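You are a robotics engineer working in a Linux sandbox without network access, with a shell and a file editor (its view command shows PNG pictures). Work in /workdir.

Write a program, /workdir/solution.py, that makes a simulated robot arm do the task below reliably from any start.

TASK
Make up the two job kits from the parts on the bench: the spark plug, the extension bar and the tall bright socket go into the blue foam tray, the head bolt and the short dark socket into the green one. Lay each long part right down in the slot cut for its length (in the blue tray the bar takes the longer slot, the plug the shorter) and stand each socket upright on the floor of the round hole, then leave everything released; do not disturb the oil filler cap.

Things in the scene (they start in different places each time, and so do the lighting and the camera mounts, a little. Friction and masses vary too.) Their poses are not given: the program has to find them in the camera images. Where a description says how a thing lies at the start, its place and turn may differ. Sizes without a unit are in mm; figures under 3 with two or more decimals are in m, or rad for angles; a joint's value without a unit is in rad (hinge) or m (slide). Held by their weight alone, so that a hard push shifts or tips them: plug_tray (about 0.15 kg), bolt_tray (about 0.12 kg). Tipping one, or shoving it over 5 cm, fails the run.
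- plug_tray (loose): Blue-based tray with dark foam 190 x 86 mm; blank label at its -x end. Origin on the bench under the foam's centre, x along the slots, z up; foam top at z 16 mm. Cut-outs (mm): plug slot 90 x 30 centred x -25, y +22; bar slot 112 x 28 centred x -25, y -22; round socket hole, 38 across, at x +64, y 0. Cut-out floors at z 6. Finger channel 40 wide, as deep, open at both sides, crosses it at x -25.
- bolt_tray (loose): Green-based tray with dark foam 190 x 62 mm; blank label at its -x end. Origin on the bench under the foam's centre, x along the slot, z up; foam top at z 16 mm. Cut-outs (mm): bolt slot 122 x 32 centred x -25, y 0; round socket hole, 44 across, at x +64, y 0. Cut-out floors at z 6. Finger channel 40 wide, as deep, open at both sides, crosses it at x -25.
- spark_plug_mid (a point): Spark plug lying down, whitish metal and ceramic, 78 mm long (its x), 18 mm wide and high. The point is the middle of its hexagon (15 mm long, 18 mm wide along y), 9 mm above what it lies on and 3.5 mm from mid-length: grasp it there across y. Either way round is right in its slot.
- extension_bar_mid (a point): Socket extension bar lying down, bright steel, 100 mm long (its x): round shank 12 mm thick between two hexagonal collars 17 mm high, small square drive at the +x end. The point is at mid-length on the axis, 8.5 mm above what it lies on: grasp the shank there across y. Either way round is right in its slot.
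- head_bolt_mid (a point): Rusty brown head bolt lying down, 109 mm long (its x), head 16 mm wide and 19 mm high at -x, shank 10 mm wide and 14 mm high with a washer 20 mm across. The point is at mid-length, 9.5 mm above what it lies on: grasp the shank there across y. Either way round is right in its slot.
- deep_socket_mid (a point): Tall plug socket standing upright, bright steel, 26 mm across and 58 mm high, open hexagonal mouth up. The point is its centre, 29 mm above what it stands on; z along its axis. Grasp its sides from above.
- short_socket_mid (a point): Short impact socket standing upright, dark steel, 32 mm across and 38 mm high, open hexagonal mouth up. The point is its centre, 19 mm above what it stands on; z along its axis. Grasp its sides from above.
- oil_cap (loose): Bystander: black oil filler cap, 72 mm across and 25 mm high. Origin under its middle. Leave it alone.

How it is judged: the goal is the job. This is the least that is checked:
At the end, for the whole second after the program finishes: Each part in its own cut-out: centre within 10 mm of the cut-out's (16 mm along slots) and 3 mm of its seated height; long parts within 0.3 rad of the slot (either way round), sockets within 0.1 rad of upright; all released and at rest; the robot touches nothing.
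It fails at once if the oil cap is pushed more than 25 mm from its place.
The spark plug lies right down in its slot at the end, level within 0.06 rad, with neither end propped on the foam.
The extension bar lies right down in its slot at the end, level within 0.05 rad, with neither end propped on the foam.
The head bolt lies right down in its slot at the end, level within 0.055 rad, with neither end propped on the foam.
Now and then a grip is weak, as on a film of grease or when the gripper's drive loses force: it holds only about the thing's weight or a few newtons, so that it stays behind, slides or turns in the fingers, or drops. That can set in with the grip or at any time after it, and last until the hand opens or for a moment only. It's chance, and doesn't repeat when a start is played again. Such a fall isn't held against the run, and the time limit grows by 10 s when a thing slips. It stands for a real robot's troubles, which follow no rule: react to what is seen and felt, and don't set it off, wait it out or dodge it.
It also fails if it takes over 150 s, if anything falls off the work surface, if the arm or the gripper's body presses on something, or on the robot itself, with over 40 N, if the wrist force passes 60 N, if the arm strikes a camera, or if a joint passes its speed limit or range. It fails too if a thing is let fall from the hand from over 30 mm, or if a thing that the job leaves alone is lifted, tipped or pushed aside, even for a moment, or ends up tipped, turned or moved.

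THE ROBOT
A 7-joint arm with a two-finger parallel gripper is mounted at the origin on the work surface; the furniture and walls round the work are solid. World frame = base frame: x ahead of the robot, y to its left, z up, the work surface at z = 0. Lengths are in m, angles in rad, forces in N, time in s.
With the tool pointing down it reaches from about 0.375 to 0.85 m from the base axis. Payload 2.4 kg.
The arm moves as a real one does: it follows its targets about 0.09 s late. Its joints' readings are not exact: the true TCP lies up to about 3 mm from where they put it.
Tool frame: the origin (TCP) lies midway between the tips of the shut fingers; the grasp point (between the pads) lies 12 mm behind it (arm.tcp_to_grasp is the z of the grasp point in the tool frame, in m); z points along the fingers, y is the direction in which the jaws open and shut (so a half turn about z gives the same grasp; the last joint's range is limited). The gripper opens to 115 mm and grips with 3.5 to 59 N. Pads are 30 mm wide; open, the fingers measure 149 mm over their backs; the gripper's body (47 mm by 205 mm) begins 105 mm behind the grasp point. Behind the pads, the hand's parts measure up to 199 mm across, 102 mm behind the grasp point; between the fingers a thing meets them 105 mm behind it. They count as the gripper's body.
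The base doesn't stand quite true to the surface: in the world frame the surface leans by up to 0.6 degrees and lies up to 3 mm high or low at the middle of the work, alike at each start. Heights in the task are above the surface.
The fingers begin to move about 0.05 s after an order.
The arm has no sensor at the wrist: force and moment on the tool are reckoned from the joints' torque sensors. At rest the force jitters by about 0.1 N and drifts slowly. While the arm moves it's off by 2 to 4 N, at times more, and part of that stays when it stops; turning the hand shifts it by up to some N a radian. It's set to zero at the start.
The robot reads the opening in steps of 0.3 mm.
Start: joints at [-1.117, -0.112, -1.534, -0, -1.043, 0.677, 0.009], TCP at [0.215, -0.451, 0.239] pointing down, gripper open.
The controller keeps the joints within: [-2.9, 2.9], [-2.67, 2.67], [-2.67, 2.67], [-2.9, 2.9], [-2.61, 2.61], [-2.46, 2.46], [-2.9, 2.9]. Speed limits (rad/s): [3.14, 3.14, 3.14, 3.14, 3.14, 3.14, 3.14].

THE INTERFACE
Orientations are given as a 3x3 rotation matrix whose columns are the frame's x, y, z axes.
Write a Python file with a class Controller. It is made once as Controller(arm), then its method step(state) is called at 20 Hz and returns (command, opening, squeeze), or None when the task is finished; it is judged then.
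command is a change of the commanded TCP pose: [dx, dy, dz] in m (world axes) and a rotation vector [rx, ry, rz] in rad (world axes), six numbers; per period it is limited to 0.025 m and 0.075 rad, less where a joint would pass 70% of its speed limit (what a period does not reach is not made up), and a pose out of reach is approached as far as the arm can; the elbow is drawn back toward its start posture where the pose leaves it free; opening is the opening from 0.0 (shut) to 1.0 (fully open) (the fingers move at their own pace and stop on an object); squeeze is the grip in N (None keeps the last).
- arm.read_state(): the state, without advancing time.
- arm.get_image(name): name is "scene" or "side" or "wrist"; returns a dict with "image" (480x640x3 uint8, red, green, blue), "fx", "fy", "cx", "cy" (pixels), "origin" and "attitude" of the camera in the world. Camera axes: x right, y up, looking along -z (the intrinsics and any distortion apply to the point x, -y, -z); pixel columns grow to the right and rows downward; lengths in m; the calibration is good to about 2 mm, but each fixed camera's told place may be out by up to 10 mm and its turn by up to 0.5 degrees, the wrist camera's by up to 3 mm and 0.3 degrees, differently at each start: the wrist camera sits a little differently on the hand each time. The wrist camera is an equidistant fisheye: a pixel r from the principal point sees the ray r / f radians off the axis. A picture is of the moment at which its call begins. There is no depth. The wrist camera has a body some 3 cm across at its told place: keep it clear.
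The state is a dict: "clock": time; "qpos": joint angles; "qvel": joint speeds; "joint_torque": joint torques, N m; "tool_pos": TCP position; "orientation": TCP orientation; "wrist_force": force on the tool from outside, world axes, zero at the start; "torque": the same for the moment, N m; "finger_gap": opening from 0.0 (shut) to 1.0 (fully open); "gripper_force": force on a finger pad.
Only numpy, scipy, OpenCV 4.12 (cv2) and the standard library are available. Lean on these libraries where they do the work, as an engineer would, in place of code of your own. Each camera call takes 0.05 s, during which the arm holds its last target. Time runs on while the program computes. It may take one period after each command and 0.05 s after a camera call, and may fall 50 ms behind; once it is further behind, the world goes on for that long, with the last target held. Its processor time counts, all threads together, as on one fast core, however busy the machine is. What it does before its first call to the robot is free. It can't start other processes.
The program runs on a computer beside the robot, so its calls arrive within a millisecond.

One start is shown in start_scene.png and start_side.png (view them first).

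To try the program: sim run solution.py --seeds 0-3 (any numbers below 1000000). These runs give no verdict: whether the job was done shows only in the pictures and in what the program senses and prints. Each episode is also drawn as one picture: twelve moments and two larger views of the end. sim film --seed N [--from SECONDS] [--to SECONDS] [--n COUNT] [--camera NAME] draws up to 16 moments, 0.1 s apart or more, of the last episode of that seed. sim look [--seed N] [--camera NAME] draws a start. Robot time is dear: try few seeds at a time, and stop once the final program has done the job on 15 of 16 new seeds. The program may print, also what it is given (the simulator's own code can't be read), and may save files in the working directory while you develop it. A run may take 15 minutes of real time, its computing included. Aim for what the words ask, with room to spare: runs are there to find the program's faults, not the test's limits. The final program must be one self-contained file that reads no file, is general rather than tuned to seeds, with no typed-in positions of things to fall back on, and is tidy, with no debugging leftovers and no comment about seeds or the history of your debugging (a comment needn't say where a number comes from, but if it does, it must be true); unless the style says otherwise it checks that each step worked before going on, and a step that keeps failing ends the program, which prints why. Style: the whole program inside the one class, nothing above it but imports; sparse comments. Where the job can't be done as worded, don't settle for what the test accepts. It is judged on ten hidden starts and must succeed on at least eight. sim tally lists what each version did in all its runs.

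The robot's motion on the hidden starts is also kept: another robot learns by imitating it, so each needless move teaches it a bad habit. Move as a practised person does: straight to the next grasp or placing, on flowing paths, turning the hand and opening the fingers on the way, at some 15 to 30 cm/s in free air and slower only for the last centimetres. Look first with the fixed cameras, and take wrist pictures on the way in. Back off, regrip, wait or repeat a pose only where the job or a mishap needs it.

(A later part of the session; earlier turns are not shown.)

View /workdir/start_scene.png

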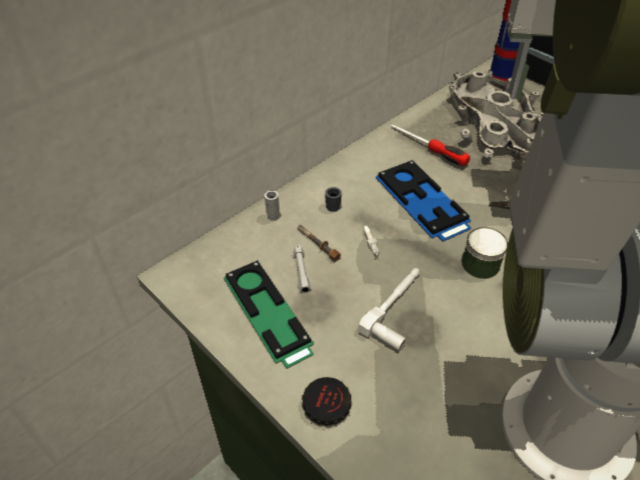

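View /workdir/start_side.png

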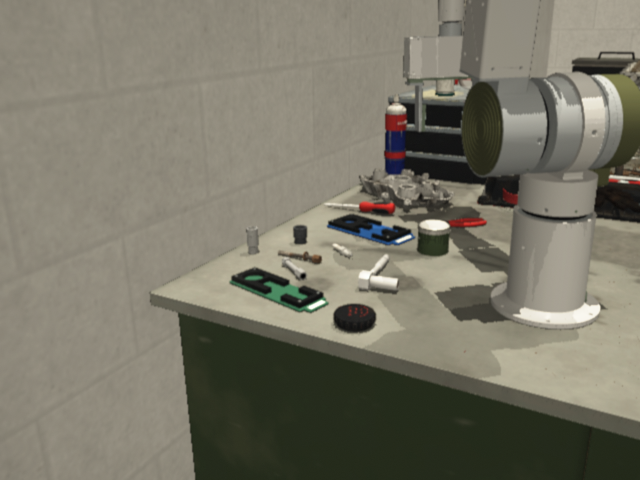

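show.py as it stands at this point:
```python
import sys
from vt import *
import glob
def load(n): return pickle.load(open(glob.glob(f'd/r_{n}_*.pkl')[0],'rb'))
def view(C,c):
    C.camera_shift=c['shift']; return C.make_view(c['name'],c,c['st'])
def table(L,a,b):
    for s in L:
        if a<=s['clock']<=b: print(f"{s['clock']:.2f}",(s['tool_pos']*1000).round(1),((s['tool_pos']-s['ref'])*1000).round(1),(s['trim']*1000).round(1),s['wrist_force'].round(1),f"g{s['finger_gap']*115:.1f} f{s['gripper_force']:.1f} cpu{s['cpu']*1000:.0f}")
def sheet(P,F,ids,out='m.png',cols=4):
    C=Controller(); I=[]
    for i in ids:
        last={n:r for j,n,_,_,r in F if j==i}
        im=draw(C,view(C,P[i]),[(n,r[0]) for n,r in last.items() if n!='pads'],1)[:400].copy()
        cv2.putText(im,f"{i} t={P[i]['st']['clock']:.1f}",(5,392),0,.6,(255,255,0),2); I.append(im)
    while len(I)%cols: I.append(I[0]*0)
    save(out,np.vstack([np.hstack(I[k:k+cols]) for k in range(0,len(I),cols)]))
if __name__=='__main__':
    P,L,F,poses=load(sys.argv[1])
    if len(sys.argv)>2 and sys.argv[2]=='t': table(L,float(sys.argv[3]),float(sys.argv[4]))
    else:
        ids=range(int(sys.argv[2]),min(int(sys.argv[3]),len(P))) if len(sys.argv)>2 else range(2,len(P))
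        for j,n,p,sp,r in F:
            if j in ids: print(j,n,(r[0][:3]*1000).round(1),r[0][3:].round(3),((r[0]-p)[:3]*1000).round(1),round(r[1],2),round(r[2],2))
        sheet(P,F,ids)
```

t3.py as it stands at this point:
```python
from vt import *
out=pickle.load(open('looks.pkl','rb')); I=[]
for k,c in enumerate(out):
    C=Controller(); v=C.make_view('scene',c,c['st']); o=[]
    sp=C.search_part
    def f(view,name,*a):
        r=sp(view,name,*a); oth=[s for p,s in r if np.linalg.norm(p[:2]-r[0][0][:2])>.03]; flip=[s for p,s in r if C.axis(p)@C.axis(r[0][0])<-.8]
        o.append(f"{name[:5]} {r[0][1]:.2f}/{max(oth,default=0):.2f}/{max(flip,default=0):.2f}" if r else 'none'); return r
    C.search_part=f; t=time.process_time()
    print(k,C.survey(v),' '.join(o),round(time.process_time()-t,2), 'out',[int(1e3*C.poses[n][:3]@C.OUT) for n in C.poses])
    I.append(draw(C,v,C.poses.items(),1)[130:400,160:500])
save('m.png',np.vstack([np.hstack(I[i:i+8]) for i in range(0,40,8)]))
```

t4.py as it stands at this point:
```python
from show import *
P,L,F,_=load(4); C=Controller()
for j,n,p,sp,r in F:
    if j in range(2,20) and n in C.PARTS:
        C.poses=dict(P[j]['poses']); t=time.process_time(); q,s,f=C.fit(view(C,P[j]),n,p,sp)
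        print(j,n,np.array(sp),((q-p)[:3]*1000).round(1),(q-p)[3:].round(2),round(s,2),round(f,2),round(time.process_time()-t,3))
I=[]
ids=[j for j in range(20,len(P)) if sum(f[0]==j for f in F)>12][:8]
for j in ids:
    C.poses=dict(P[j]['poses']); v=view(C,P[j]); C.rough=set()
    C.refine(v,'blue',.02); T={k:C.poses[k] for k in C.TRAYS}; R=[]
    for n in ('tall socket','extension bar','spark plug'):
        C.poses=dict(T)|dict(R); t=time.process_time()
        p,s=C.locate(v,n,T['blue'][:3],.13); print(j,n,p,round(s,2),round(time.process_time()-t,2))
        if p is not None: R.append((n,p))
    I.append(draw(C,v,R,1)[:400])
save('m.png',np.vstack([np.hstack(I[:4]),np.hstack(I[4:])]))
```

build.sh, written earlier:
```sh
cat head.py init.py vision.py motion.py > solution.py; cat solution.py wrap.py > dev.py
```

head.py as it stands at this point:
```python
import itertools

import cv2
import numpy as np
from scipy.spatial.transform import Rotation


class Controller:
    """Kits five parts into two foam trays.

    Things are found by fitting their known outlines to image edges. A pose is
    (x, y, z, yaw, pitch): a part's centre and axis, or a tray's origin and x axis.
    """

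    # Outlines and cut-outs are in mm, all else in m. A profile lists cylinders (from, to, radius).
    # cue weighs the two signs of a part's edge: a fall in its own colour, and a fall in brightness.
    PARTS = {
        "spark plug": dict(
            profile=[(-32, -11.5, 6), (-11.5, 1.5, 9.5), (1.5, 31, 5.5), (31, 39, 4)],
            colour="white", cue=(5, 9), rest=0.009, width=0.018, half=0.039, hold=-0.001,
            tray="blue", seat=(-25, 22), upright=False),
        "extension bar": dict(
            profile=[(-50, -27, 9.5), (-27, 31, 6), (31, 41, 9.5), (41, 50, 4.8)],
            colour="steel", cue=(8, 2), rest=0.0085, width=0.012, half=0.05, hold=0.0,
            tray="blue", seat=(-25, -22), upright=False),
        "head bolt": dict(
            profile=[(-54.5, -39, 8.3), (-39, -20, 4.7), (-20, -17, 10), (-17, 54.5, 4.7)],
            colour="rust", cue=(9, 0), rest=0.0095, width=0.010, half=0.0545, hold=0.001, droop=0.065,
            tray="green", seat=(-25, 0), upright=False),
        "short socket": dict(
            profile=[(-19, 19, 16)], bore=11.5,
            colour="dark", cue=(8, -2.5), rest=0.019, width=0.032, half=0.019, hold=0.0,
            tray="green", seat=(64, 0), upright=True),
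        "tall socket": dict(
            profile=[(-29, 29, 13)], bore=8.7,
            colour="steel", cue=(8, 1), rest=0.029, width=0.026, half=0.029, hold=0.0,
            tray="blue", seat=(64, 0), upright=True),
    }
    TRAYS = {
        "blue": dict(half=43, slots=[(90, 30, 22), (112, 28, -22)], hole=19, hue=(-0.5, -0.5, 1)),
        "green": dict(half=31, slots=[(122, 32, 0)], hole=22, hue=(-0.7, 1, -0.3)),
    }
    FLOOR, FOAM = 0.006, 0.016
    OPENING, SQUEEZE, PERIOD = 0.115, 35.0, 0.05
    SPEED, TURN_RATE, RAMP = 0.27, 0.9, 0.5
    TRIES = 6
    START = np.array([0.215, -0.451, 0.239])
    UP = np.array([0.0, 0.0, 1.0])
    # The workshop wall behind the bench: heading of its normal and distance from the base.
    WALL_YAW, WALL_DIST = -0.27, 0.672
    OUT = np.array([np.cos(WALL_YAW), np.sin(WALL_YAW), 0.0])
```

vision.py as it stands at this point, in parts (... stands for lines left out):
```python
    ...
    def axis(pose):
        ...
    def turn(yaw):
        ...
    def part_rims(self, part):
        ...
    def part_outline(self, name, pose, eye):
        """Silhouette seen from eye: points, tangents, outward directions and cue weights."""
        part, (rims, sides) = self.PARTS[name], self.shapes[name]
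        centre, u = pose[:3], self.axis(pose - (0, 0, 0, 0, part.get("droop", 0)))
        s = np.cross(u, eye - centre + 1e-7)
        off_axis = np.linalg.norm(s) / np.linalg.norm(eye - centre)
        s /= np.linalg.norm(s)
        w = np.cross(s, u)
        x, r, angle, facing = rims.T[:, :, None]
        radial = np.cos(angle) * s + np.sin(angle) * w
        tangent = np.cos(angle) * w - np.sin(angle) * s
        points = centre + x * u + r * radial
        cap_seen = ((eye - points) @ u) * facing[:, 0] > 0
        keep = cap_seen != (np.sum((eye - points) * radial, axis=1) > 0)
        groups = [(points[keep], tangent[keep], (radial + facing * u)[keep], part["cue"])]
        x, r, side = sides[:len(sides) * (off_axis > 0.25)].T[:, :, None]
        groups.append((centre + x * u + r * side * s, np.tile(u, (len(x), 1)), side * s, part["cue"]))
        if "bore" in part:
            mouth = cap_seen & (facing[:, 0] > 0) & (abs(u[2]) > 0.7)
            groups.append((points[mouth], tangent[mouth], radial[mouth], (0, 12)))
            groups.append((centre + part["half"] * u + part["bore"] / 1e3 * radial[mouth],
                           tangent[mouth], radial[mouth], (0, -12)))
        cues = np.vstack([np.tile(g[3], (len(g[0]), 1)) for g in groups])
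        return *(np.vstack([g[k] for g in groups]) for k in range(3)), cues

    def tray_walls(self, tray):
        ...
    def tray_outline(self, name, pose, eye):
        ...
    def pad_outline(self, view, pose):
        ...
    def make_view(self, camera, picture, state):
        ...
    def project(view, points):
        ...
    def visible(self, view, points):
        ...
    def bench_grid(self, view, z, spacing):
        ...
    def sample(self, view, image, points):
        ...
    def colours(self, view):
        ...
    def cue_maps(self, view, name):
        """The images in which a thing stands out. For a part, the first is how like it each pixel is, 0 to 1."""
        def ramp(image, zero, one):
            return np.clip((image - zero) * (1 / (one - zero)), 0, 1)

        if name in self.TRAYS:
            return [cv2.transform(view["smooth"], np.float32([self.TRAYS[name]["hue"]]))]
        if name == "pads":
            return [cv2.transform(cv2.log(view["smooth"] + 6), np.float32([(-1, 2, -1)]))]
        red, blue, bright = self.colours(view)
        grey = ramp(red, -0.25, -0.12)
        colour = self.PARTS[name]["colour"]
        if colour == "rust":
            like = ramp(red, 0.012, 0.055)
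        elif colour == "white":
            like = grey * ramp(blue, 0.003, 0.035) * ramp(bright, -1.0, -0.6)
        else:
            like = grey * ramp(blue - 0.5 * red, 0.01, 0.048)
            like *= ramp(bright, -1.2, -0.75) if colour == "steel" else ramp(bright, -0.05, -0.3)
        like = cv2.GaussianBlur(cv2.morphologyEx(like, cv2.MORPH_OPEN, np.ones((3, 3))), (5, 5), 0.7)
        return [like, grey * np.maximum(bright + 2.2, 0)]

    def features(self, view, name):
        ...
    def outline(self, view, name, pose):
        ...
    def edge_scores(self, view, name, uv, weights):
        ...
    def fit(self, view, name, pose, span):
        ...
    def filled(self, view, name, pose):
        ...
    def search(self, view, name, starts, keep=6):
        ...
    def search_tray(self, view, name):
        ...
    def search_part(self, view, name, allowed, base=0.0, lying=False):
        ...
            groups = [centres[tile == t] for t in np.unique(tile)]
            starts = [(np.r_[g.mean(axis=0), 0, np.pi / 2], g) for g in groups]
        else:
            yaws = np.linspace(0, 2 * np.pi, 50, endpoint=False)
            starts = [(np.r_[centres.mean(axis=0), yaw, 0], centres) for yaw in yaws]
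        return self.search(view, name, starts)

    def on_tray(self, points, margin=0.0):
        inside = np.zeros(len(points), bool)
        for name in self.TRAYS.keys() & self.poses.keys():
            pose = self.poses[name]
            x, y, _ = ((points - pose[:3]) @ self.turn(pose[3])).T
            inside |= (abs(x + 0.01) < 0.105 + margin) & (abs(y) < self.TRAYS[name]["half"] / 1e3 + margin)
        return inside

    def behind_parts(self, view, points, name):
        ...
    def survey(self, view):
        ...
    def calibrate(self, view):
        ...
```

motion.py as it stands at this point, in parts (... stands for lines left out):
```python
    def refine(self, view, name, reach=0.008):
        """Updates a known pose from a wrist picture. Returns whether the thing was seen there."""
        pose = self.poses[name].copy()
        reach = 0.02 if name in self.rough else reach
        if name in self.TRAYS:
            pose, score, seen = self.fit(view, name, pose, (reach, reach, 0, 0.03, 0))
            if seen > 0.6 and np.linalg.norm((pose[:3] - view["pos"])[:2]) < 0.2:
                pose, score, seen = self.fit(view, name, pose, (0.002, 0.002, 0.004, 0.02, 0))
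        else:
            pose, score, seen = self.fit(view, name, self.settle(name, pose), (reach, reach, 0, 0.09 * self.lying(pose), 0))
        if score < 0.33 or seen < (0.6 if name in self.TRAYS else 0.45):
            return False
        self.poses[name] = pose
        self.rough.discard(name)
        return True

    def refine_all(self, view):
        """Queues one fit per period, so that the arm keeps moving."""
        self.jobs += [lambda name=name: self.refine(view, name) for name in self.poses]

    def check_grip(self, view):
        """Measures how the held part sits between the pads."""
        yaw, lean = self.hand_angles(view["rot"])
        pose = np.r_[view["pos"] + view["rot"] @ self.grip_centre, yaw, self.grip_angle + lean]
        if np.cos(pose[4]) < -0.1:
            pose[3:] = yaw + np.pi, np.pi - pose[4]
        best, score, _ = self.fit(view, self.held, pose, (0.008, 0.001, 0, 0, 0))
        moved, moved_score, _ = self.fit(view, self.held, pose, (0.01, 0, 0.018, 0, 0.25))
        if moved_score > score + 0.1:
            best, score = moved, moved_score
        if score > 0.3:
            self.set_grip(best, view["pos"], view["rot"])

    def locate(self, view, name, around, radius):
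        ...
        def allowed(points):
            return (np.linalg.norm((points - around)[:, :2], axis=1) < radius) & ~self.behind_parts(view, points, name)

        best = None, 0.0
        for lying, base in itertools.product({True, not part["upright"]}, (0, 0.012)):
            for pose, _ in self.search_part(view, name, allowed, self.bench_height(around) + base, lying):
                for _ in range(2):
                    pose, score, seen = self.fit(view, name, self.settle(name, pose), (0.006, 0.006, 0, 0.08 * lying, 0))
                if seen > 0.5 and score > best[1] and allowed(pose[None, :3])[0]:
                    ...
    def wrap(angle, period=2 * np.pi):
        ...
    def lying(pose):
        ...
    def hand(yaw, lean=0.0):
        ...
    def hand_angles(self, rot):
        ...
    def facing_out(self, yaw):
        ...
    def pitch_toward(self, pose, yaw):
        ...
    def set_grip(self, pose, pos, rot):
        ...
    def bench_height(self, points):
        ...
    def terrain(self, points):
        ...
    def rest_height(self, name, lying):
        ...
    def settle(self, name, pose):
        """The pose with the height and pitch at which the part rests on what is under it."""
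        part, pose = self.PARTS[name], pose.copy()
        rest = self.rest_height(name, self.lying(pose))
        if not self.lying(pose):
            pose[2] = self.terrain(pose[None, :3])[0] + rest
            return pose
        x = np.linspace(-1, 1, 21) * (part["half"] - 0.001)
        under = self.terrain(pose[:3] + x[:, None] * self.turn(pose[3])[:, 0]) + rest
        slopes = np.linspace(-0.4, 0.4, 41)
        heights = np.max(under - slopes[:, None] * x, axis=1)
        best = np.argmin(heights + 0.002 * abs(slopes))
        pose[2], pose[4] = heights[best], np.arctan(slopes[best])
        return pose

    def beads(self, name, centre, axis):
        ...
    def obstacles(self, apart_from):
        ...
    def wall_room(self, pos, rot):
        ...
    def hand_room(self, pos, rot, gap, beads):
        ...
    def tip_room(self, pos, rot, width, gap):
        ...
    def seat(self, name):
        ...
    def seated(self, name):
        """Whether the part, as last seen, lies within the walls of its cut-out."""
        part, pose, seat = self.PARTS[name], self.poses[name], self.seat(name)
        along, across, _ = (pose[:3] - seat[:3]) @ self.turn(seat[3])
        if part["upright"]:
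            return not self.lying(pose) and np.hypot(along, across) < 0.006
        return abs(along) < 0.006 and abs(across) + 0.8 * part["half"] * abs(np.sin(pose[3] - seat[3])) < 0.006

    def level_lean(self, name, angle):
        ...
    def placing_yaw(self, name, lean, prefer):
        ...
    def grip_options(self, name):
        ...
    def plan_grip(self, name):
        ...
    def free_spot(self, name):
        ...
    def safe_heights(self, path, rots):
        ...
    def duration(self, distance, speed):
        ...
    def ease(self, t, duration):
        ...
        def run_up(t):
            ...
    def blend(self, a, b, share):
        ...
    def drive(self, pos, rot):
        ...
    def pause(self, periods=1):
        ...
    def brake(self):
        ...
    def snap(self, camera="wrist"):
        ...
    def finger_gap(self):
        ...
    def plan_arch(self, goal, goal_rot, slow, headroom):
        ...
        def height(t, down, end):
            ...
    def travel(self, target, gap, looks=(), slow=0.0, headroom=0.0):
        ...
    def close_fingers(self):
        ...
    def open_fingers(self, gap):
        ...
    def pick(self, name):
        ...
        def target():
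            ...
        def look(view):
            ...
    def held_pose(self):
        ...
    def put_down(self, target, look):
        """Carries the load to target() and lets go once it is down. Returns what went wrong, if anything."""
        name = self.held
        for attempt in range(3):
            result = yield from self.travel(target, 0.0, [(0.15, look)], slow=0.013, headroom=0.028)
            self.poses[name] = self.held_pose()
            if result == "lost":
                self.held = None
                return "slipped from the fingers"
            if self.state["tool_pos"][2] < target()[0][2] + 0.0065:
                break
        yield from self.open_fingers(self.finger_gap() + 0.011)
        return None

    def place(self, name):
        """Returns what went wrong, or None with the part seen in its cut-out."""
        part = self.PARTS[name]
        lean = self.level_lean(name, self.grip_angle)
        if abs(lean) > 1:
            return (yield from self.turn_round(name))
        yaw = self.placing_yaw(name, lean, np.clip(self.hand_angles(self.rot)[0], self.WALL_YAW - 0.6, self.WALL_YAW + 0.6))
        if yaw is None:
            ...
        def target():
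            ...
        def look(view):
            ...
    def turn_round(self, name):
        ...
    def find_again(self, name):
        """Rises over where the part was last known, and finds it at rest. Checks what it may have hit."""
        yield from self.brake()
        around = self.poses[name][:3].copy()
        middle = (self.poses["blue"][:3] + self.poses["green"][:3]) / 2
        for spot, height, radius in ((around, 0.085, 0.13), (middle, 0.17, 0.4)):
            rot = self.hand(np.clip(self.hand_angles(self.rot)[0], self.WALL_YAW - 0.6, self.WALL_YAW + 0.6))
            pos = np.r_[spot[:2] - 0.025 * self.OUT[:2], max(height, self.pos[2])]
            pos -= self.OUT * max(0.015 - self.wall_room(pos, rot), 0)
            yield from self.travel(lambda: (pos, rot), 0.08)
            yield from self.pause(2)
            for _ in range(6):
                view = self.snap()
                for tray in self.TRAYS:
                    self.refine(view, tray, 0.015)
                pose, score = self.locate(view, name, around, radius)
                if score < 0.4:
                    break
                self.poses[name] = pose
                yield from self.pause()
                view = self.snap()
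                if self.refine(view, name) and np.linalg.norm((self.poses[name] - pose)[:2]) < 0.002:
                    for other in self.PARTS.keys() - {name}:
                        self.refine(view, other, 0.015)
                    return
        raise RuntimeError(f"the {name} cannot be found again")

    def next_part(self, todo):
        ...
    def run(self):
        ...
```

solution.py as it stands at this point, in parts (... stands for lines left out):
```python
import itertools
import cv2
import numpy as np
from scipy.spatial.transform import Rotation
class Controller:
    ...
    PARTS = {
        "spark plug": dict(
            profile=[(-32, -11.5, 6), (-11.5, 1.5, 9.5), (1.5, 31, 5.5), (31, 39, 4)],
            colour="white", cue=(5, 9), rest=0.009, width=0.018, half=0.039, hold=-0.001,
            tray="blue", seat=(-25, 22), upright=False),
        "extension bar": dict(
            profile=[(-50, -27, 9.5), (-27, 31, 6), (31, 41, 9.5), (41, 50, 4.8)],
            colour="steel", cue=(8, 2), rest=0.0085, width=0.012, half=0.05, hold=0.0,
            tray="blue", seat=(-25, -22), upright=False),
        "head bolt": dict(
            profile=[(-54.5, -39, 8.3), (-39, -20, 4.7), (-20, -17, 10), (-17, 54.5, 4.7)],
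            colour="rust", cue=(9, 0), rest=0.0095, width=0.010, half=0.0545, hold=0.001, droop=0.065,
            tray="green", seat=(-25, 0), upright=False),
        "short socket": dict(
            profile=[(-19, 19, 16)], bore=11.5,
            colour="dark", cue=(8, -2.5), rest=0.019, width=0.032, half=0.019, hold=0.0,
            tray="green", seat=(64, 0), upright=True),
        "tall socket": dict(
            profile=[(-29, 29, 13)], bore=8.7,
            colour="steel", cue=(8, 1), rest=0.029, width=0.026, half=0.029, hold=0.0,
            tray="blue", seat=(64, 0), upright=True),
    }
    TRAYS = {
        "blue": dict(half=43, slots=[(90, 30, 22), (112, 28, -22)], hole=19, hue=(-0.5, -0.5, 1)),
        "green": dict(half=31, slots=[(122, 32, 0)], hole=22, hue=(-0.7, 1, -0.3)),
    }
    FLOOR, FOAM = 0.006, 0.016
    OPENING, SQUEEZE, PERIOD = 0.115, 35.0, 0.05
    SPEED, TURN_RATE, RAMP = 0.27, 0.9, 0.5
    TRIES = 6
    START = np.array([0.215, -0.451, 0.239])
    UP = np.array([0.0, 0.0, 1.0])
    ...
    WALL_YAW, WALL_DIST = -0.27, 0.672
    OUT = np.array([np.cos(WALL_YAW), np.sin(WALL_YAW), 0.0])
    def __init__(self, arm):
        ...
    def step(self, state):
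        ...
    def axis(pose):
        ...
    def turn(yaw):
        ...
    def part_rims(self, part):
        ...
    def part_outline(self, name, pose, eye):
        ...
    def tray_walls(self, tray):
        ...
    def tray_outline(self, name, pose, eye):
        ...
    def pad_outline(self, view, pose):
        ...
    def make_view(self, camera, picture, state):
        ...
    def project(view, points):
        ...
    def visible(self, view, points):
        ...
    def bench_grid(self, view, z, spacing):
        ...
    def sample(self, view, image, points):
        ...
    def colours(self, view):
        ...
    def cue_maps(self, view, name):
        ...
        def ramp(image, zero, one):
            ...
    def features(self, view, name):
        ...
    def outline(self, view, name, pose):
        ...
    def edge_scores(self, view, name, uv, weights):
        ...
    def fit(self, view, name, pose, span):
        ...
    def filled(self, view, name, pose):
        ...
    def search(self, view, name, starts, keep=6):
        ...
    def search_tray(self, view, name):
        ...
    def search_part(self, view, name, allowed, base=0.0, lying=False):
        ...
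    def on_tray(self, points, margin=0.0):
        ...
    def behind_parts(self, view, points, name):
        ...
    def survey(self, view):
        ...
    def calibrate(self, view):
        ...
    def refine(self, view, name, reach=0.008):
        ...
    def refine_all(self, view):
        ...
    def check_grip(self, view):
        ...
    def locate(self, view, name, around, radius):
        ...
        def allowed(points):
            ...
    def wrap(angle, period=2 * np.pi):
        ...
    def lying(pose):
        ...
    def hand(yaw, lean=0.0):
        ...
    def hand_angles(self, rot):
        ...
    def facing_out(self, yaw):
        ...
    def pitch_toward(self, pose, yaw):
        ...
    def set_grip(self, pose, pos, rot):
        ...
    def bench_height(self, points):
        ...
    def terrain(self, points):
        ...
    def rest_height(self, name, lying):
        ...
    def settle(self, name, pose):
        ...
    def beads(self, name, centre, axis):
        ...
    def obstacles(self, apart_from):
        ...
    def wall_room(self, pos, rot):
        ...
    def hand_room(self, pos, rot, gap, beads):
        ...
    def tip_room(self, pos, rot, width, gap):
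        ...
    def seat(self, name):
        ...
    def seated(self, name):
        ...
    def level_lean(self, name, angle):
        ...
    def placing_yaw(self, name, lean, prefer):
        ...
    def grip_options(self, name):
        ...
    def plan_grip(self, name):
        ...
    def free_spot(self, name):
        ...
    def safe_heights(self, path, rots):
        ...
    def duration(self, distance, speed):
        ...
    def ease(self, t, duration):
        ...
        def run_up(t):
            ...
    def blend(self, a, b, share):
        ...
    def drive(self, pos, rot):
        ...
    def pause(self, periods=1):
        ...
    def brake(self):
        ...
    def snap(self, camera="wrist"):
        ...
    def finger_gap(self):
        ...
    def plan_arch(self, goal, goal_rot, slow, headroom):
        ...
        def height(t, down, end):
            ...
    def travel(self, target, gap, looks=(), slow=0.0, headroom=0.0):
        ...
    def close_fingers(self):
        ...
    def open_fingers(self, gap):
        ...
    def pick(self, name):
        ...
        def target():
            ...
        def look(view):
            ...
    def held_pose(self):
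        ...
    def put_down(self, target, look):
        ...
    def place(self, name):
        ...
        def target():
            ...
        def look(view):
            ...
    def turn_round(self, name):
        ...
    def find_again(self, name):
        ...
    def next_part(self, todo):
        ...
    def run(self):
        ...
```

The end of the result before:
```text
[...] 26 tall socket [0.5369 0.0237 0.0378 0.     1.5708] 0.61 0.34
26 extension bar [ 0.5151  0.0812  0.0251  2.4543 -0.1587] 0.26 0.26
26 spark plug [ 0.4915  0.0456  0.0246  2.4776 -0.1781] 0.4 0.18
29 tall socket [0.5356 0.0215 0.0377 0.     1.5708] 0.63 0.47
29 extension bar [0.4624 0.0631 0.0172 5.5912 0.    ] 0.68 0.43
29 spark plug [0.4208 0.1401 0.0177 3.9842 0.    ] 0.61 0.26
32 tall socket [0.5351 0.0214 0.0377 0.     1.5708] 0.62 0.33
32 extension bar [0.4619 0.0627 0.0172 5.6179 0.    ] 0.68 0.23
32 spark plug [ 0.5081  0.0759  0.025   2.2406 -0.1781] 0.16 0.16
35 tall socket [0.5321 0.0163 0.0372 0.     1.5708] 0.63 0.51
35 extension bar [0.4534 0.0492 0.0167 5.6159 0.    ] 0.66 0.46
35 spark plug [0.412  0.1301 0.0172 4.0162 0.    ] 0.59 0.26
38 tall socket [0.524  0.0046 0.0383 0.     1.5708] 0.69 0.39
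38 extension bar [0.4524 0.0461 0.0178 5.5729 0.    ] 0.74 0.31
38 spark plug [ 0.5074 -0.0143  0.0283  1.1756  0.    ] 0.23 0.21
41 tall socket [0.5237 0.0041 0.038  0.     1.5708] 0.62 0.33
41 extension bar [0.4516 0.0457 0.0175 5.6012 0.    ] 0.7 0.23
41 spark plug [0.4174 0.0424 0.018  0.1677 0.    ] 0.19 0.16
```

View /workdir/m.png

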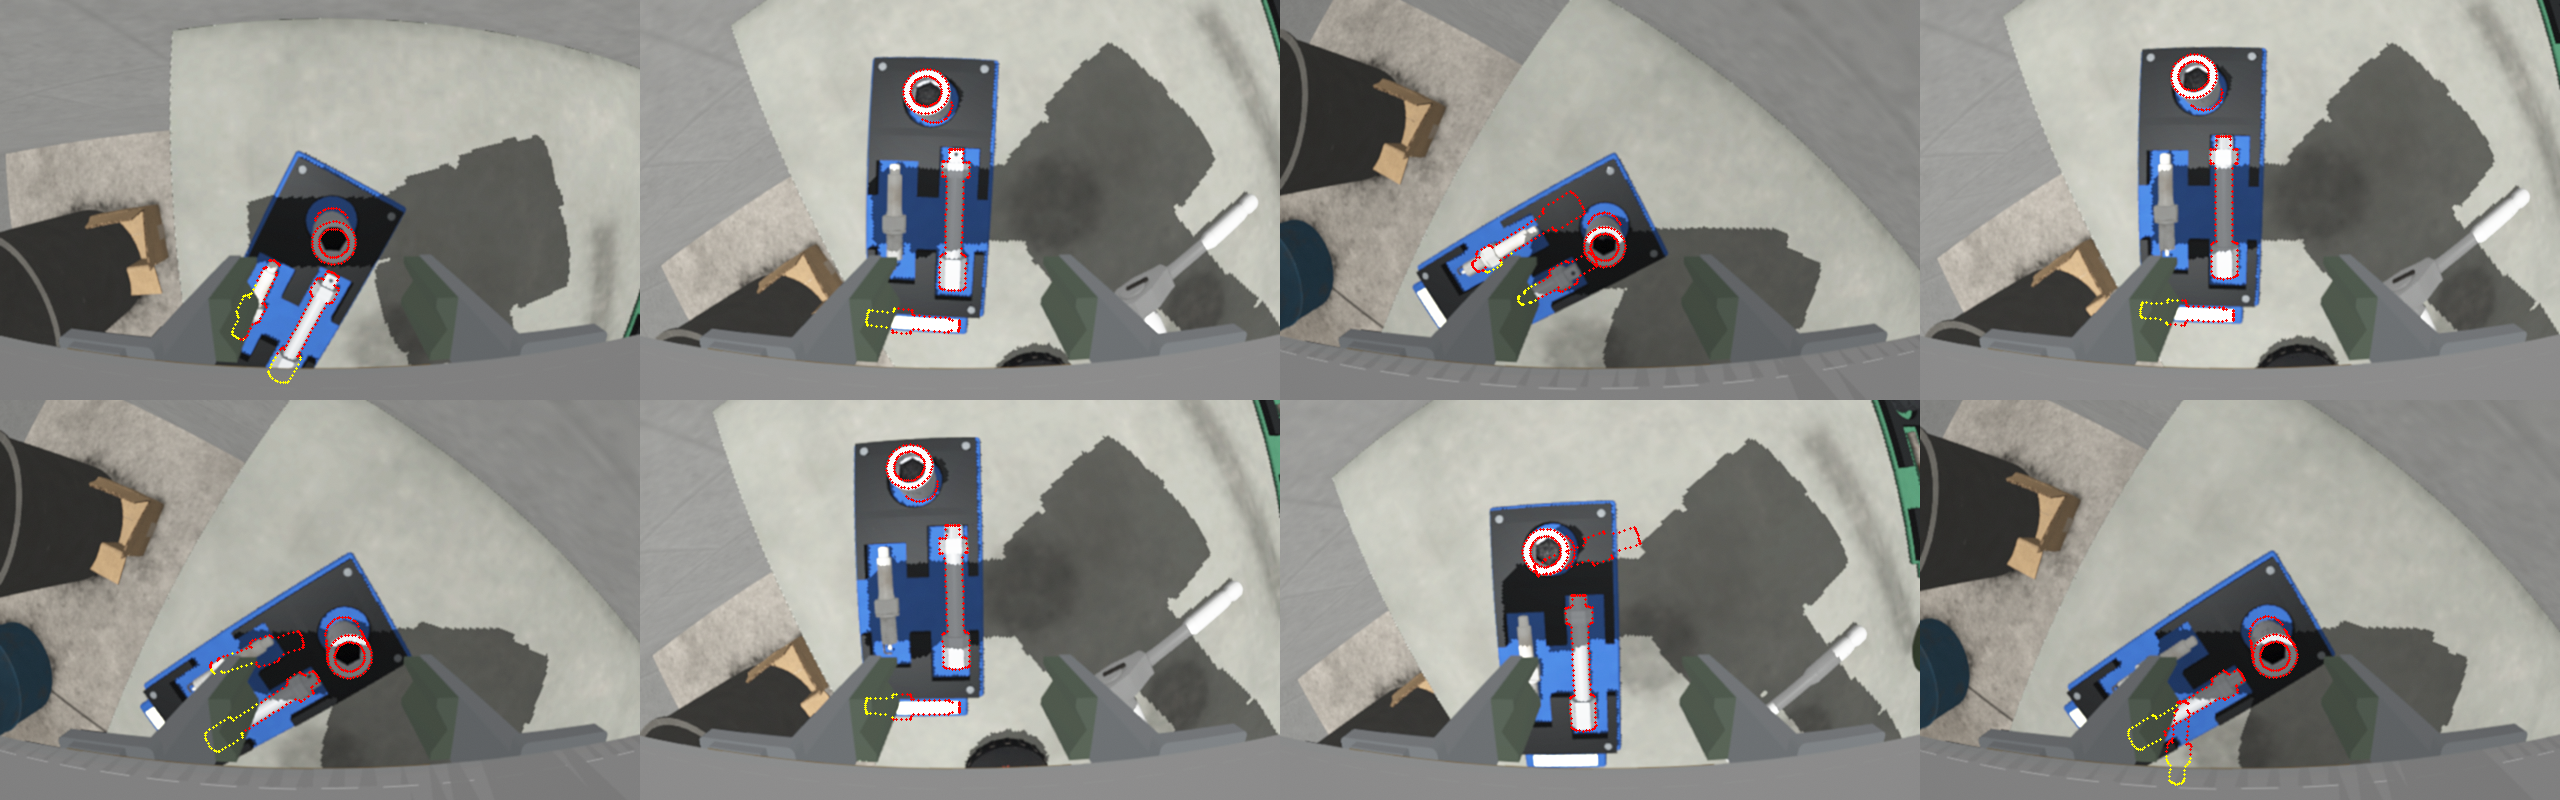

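```bash
cd /workdir; cat > t5.py <<'E'
from show import *
P,L,F,_=load(4); C=Controller(); R=[]
for j,n in ((6,'head bolt'),(8,'head bolt'),(9,'spark plug'),(11,'spark plug'),(12,'short socket'),(16,'tall socket')):
    C.poses=dict(P[j]['poses']); v=view(C,P[j]); m=C.cue_maps(v,n); r,b,l=C.colours(v)
    g=lambda x:np.repeat(np.clip(x*255,0,255).astype(np.uint8)[...,None],3,2)
    R.append(np.vstack([cv2.resize(i[140:380,230:430],None,fx=1.7,fy=1.7) for i in (v['image'],g(m[0]),g(.5+(r if n=='head bolt' else b)*5))]))
save('m.png',np.hstack(R))
E
python3 t5.py
```

View /workdir/m.png

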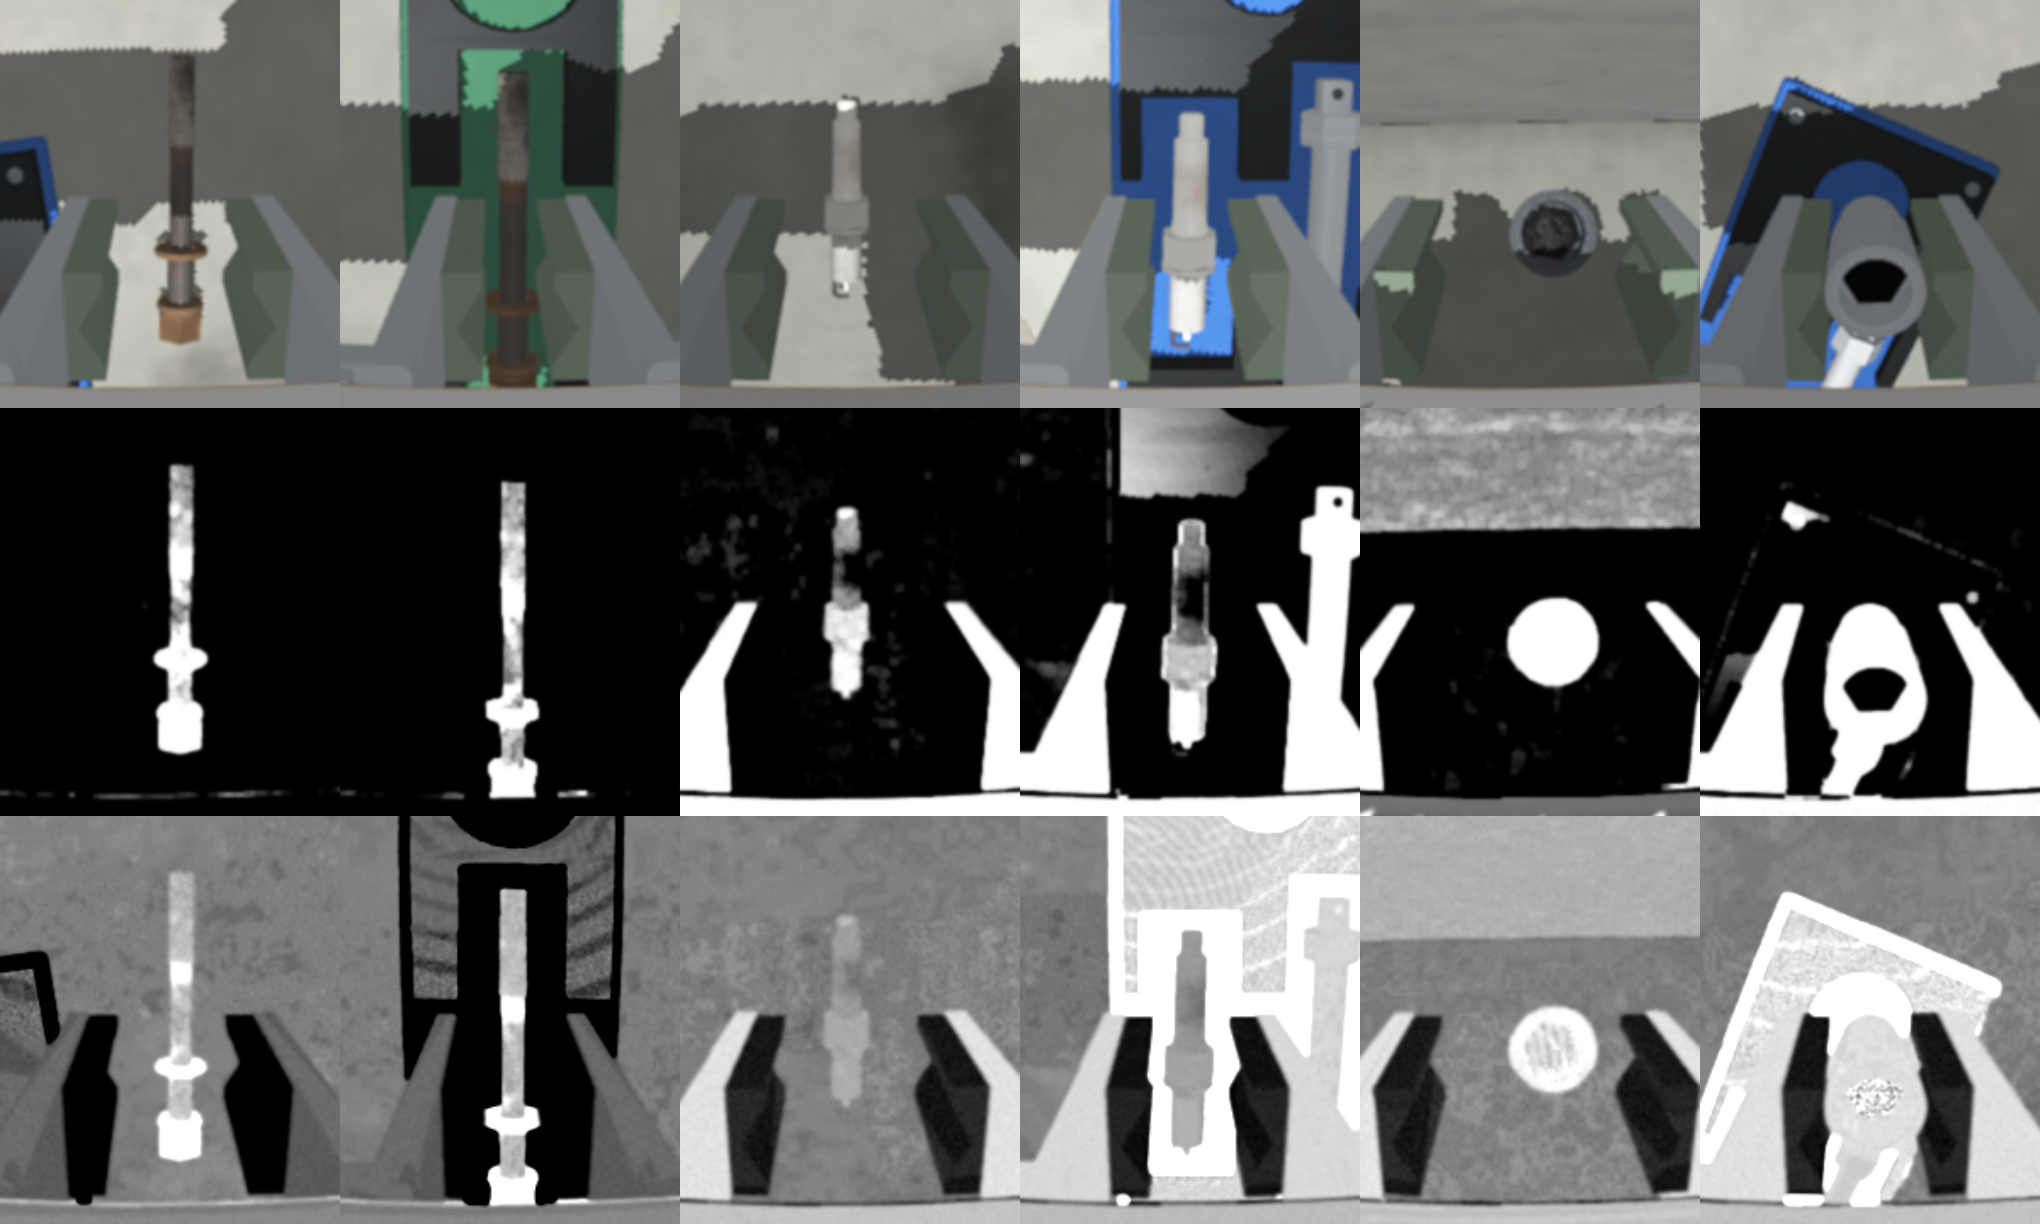

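```bash
cd /workdir; python3 - <<'E'
s=open('head.py').read()
s=s.replace('colour="rust", cue=(9, 0)','colour="rust", cue=(9, 3)')
open('head.py','w').write(s)
s=open('vision.py').read()
s=s.replace("ramp(blue, 0.003, 0.035)","ramp(blue + 0.6 * np.maximum(red, 0), 0.005, 0.035)")
s=s.replace('''            groups.append((points[mouth], tangent[mouth], radial[mouth], (0, 12)))
''','''            mouth[::2] = False
            groups.append((points[mouth], tangent[mouth], radial[mouth], (0, 12)))
''')
s=s.replace('''    def on_tray(self, points, margin=0.0):
''','''    def on_tray(self, points, margin=0.0, label_only=False):
''').replace('''            inside |= (abs(x + 0.01) < 0.105 + margin) & (abs(y) < self.TRAYS[name]["half"] / 1e3 + margin)''','''            far_end = -0.097 if label_only else 0.095
            inside |= (x > -0.115 - margin) & (x < far_end + margin) & (abs(y) < self.TRAYS[name]["half"] / 1e3 + margin)''')
open('vision.py','w').write(s)
s=open('motion.py').read()
a=s.index("    def refine("); b=s.index("    def refine_all")
s=s[:a]+'''    def refine(self, view, name, reach=0.008):
        """Updates a known pose from a wrist picture. Returns whether the thing was seen there."""
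        pose = self.poses[name]
        reach = 0.02 if name in self.rough else reach
        if name in self.TRAYS:
            pose, score, seen = self.fit(view, name, pose, (reach, reach, 0, 4 * reach, 0))
            if seen > 0.6 and np.linalg.norm((pose[:3] - view["pos"])[:2]) < 0.2:
                pose, score, seen = self.fit(view, name, pose, (0.002, 0.002, 0.004, 0.02, 0))
            if score < 0.4 or seen < 0.6:
                return False
        else:
            guesses = [pose]
            if not self.PARTS[name]["upright"] and name not in self.rough:
                guesses.append(pose + (0, 0, 0, np.pi, 0))
            span = (reach, reach, 0, 0.09 * self.lying(pose), 0)
            pose, score, seen = max((self.fit(view, name, self.settle(name, guess), span) for guess in guesses),
                                    key=lambda fit: fit[1])
            if score < 0.28 or seen < 0.5:
                return False
        self.poses[name] = pose
        self.rough.discard(name)
        return True

'''+s[b:]
s=s.replace('''        best, score, _ = self.fit(view, self.held, pose, (0.008, 0.001, 0, 0, 0))
        moved, moved_score, _ = self.fit(view, self.held, pose, (0.01, 0, 0.018, 0, 0.25))
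        if moved_score > score + 0.1:
            best, score = moved, moved_score
        if score > 0.3:
''','''        best, score, _ = self.fit(view, self.held, pose, (0.006, 0.001, 0, 0, 0))
        moved, moved_score, _ = self.fit(view, self.held, pose - (0, 0, 0.008, 0, 0), (0.01, 0, 0.012, 0, 0.25))
        moved, moved_score, _ = self.fit(view, self.held, moved, (0.003, 0.001, 0.006, 0, 0.08))
        if moved_score > score + 0.15:
            best, score = moved, moved_score
        if score > 0.35:
''')
s=s.replace('''            return (np.linalg.norm((points - around)[:, :2], axis=1) < radius) & ~self.behind_parts(view, points, name)
''','''            return ((np.linalg.norm((points - around)[:, :2], axis=1) < radius)
                    & ~self.behind_parts(view, points, name) & ~self.on_tray(points, label_only=True))
''')
s=s.replace("if seen > 0.5 and score > best[1]","if seen > 0.65 and score > best[1]")
s=s.replace('(part["half"] - 0.001)\n','(part["half"] - 0.002)\n')
s=s.replace("np.hypot(along, across) < 0.006\n","np.hypot(along, across) < 0.0065\n").replace("abs(along) < 0.006 and","abs(along) < 0.0065 and").replace("seat[3])) < 0.006\n","seat[3])) < 0.0065\n")
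s=s.replace('''        for attempt in range(3):
            result = yield from self.travel(target, 0.0, [(0.15, look)], slow=0.013, headroom=0.028)
            self.poses[name] = self.held_pose()
            if result == "lost":
                self.held = None
                return "slipped from the fingers"
            if self.state["tool_pos"][2] < target()[0][2] + 0.0065:
                break
''','''        result = yield from self.travel(target, 0.0, [(0.15, look)], slow=0.013, headroom=0.028)
        for _ in range(2):
            if result == "lost" or self.state["tool_pos"][2] < target()[0][2] + 0.007:
                break
            # It came down on something too high: lift clear, look, and go down again if that shows why.
            aim, clear = target()[0], (self.pos + 0.008 * self.UP, self.rot)
            result = yield from self.travel(lambda: clear, 0.0)
            if result != "lost":
                look(self.snap())
                yield from self.pause()
                result = yield from self.travel(target, 0.0, slow=0.015)
                if np.linalg.norm(target()[0] - aim) < 0.002:
                    break
        self.poses[name] = self.held_pose()
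        if result == "lost":
            self.held = None
            return "slipped from the fingers"
''')
s=s.replace("                if score < 0.4:\n                    break","                if score < 0.35:\n                    break")
s=s.replace("yield from self.travel(lambda: (pos, rot), 0.08)","yield from self.travel(lambda: (pos, rot), self.OPENING)")
s=s.replace("((around, 0.085, 0.13), (middle, 0.17, 0.4))","((around, 0.095, 0.13), (middle, 0.17, 0.4))").replace("spot[:2] - 0.025 * self.OUT[:2]","spot[:2] - 0.04 * self.OUT[:2]")
open('motion.py','w').write(s)
E
sh build.sh; python3 t3.py | awk '{print $2,$(NF-9)}' | sort -k2 | head -3; python3 t4.py | head -40; sim run dev.py --seeds 0-2
```

```text
None 0.56/0.30/0.49
None 0.62/0.26/0.54
None 0.62/0.27/0.55
2 short socket [0.02 0.02 0.   0.   0.  ] [ 7.5 10.5  0. ] [0. 0.] 0.57 1.0 0.017
2 tall socket [0.02 0.02 0.   0.   0.  ] [7.  9.3 0. ] [0. 0.] 0.66 1.0 0.017
2 head bolt [0.02 0.02 0.   0.09 0.  ] [6.6 7.7 0. ] [0. 0.] 0.61 1.0 0.019
2 extension bar [0.02 0.02 0.   0.09 0.  ] [5.5 7.3 0. ] [0.01 0.  ] 0.69 1.0 0.019
2 spark plug [0.02 0.02 0.   0.09 0.  ] [7.1 8.8 0. ] [-0.01  0.  ] 0.59 1.0 0.017
3 extension bar [0.011 0.011 0.    0.09  0.   ] [-1.4 -2.3  0. ] [-0.  0.] 0.68 1.0 0.015
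4 extension bar [0.008 0.001 0.    0.    0.   ] [ 0.3 -0.2  0. ] [0. 0.] 0.72 0.73 0.013
4 extension bar [0.01  0.    0.018 0.    0.25 ] [ 0.9 -0.8  7.4] [ 0.   -0.03] 0.74 0.7 0.015
5 extension bar [0.008 0.008 0.    0.09  0.   ] [ 0.1 -0.1  0. ] [0. 0.] 0.75 0.84 0.015
6 head bolt [0.011 0.011 0.    0.09  0.   ] [-1.2 -3.8  0. ] [0. 0.] 0.54 1.0 0.015
7 head bolt [0.008 0.001 0.    0.    0.   ] [-1.3  1.3  0. ] [0. 0.] 0.42 0.62 0.01
7 head bolt [0.01  0.    0.018 0.    0.25 ] [ -3.2   1.6 -22. ] [ 0.   -0.11] 0.49 0.65 0.011
8 head bolt [0.008 0.008 0.    0.09  0.   ] [-0.1 -0.   0. ] [0.01 0.  ] 0.5 0.77 0.013
9 spark plug [0.011 0.011 0.    0.09  0.   ] [-2.5 -3.3  0. ] [0. 0.] 0.45 1.0 0.012
10 spark plug [0.008 0.001 0.    0.    0.   ] [ 0.8 -0.6  0. ] [0. 0.] 0.57 0.85 0.011
10 spark plug [0.01  0.    0.018 0.    0.25 ] [ 0.3 -0.2 -1.3] [0.   0.07] 0.61 0.86 0.016
11 spark plug [0.008 0.008 0.    0.09  0.   ] [-0.1  0.3  0. ] [-0.02  0.  ] 0.54 1.0 0.017
12 short socket [0.011 0.011 0.    0.    0.   ] [-3.9 -5.5  0. ] [0. 0.] 0.53 1.0 0.014
13 short socket [0.008 0.001 0.    0.    0.   ] [ 0.  -0.1  0. ] [0. 0.] 0.41 1.0 0.013
13 short socket [0.01  0.    0.018 0.    0.25 ] [ 0.5 -0.1  2.3] [0.   0.02] 0.42 1.0 0.014
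14 short socket [0.008 0.008 0.    0.    0.   ] [-0.4 -0.2  0. ] [0. 0.] 0.62 1.0 0.013
15 tall socket [0.011 0.011 0.    0.    0.   ] [-3.6 -4.5  0. ] [0. 0.] 0.51 1.0 0.015
16 tall socket [0.008 0.001 0.    0.    0.   ] [ 0.8 -0.2  0. ] [0. 0.] 0.45 1.0 0.014
16 tall socket [0.01  0.    0.018 0.    0.25 ] [ 0.7 -0.2  4.2] [ 0.   -0.07] 0.57 1.0 0.016
17 tall socket [0.008 0.001 0.    0.    0.   ] [ 1.5 -0.1  0. ] [0. 0.] 0.31 1.0 0.013
17 tall socket [0.01  0.    0.018 0.    0.25 ] [-7.1  2.  -2.1] [ 0.   -0.27] 0.56 1.0 0.016
18 tall socket [0.008 0.001 0.    0.    0.   ] [-1.7  0.7  0. ] [0. 0.] 0.31 1.0 0.013
18 tall socket [0.01  0.    0.018 0.    0.25 ] [-10.7   3.   -2.7] [ 0.   -0.27] 0.58 1.0 0.015
19 tall socket [0.008 0.008 0.    0.    0.   ] [-10.8   3.2   0. ] [0. 0.] 0.18 1.0 0.013
20 tall socket [0.5359 0.0254 0.0367 0.     1.5708] 0.58 0.66
20 extension bar [0.4642 0.0678 0.0162 5.5502 0.    ] 0.76 0.24
20 spark plug [ 0.5169  0.0841  0.024   2.6689 -0.1781] 0.31 0.2
23 tall socket [0.5376 0.0249 0.0377 0.     1.5708] 0.62 0.77
23 extension bar [0.465  0.0673 0.0172 5.5452 0.    ] 0.74 0.43
23 spark plug [0.4945 0.0988 0.0177 5.5322 0.    ] 0.63 0.27
26 tall socket [0.5363 0.0234 0.0378 0.     1.5708] 0.59 0.36
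26 extension bar [ 0.5151  0.0812  0.025   2.4536 -0.1587] 0.26 0.27
26 spark plug [ 0.4914  0.0457  0.0245  2.4803 -0.1781] 0.4 0.27
29 tall socket [0.536  0.0214 0.0377 0.     1.5708] 0.6 0.76
29 extension bar [0.4624 0.0631 0.0172 5.5912 0.    ] 0.68 0.44
seed 0: ran (27.02 s, 0.42 s of it while the program computed)
  peaks (forces smoothed over 0.04 s; joint_speed as a share of its limit): {'wrist_N': 12.88, 'joint_speed': 0.33}
  printed:
    Both kits are made up.
    5.5 extension bar touched err [0.4 0.7 1.2] lean 0.00 | seated True [0.2 0.7] sc 0.52
    9.9 head bolt touched err [ 1.2 -0.6  2.9] lean 0.00 | seated True [ 0.5 -0.4] sc 0.23
    14.5 spark plug touched err [0.8 0.3 0.8] lean 0.00 | seated True [1.1 0.2] sc 0.31
    19.7 short socket touched err [ 2.3 -1.3  2.8] lean 0.30 | seated True [ 2.4 -1.1] sc 0.61
    24.7 tall socket touched err [ 1.1 -0.2  0.8] lean 0.00 | seated True [1.2 0.2] sc 0.52
    r_5_2097.pkl shift [-1.3  1.6  1.1] z [np.float64(2.2), np.float64(-1.4)] weak [] 0
seed 1: ran (26.61 s, 0.36 s of it while the program computed)
  peaks (forces smoothed over 0.04 s; joint_speed as a share of its limit): {'wrist_N': 9.39, 'joint_speed': 0.54}
  printed:
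    Both kits are made up.
    5.5 head bolt touched err [0.6 0.9 2. ] lean 0.00 | seated True [-0.2  1.1] sc 0.18
    9.9 spark plug touched err [ 1.3 -0.6  1.7] lean 0.00 | seated True [ 1.4 -0.7] sc 0.44
    14.4 extension bar touched err [ 1.1 -1.   1.5] lean 0.00 | seated True [ 0.6 -0.9] sc 0.51
    19.3 short socket touched err [1.9 0.  1.5] lean 0.10 | seated True [1.9 0.5] sc 0.42
    24.3 tall socket touched err [ 2.1 -1.1  2. ] lean 0.20 | seated True [ 1.9 -1.3] sc 0.65
    r_6_2099.pkl shift [-0.5 -1.3  1. ] z [np.float64(-1.1), np.float64(1.8)] weak [] 0
seed 2: ran (25.86 s, 0.46 s of it while the program computed)
  peaks (forces smoothed over 0.04 s; joint_speed as a share of its limit): {'wrist_N': 7.6, 'joint_speed': 0.38}
  printed:
    Both kits are made up.
    5.2 head bolt None err [ 0.4 -0.  -0.3] lean 0.00 | seated True [ 0.7 -0.3] sc 0.25
    9.7 spark plug touched err [1.2 0.1 2.1] lean 0.00 | seated True [1.4 0.1] sc 0.19
    13.9 extension bar None err [ 0.6 -0.   0. ] lean 0.00 | seated True [ 0.3 -0.5] sc 0.49
    18.7 short socket touched err [ 1.8 -0.8  1.6] lean 0.10 | seated True [ 1.7 -0.6] sc 0.37
    23.5 tall socket touched err [ 1.2 -0.2  0.9] lean 0.05 | seated True [1.5 0.2] sc 0.57
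    r_7_2100.pkl shift [-1.7  1.1  0.5] z [np.float64(1.2), np.float64(-1.5)] weak [8.21] 35
seed 0 drawn, picture: /workdir/pics/film_8_0.png
seed 1 drawn, picture: /workdir/pics/film_8_1.png
seed 2 drawn, picture: /workdir/pics/film_8_2.png
3 run
```

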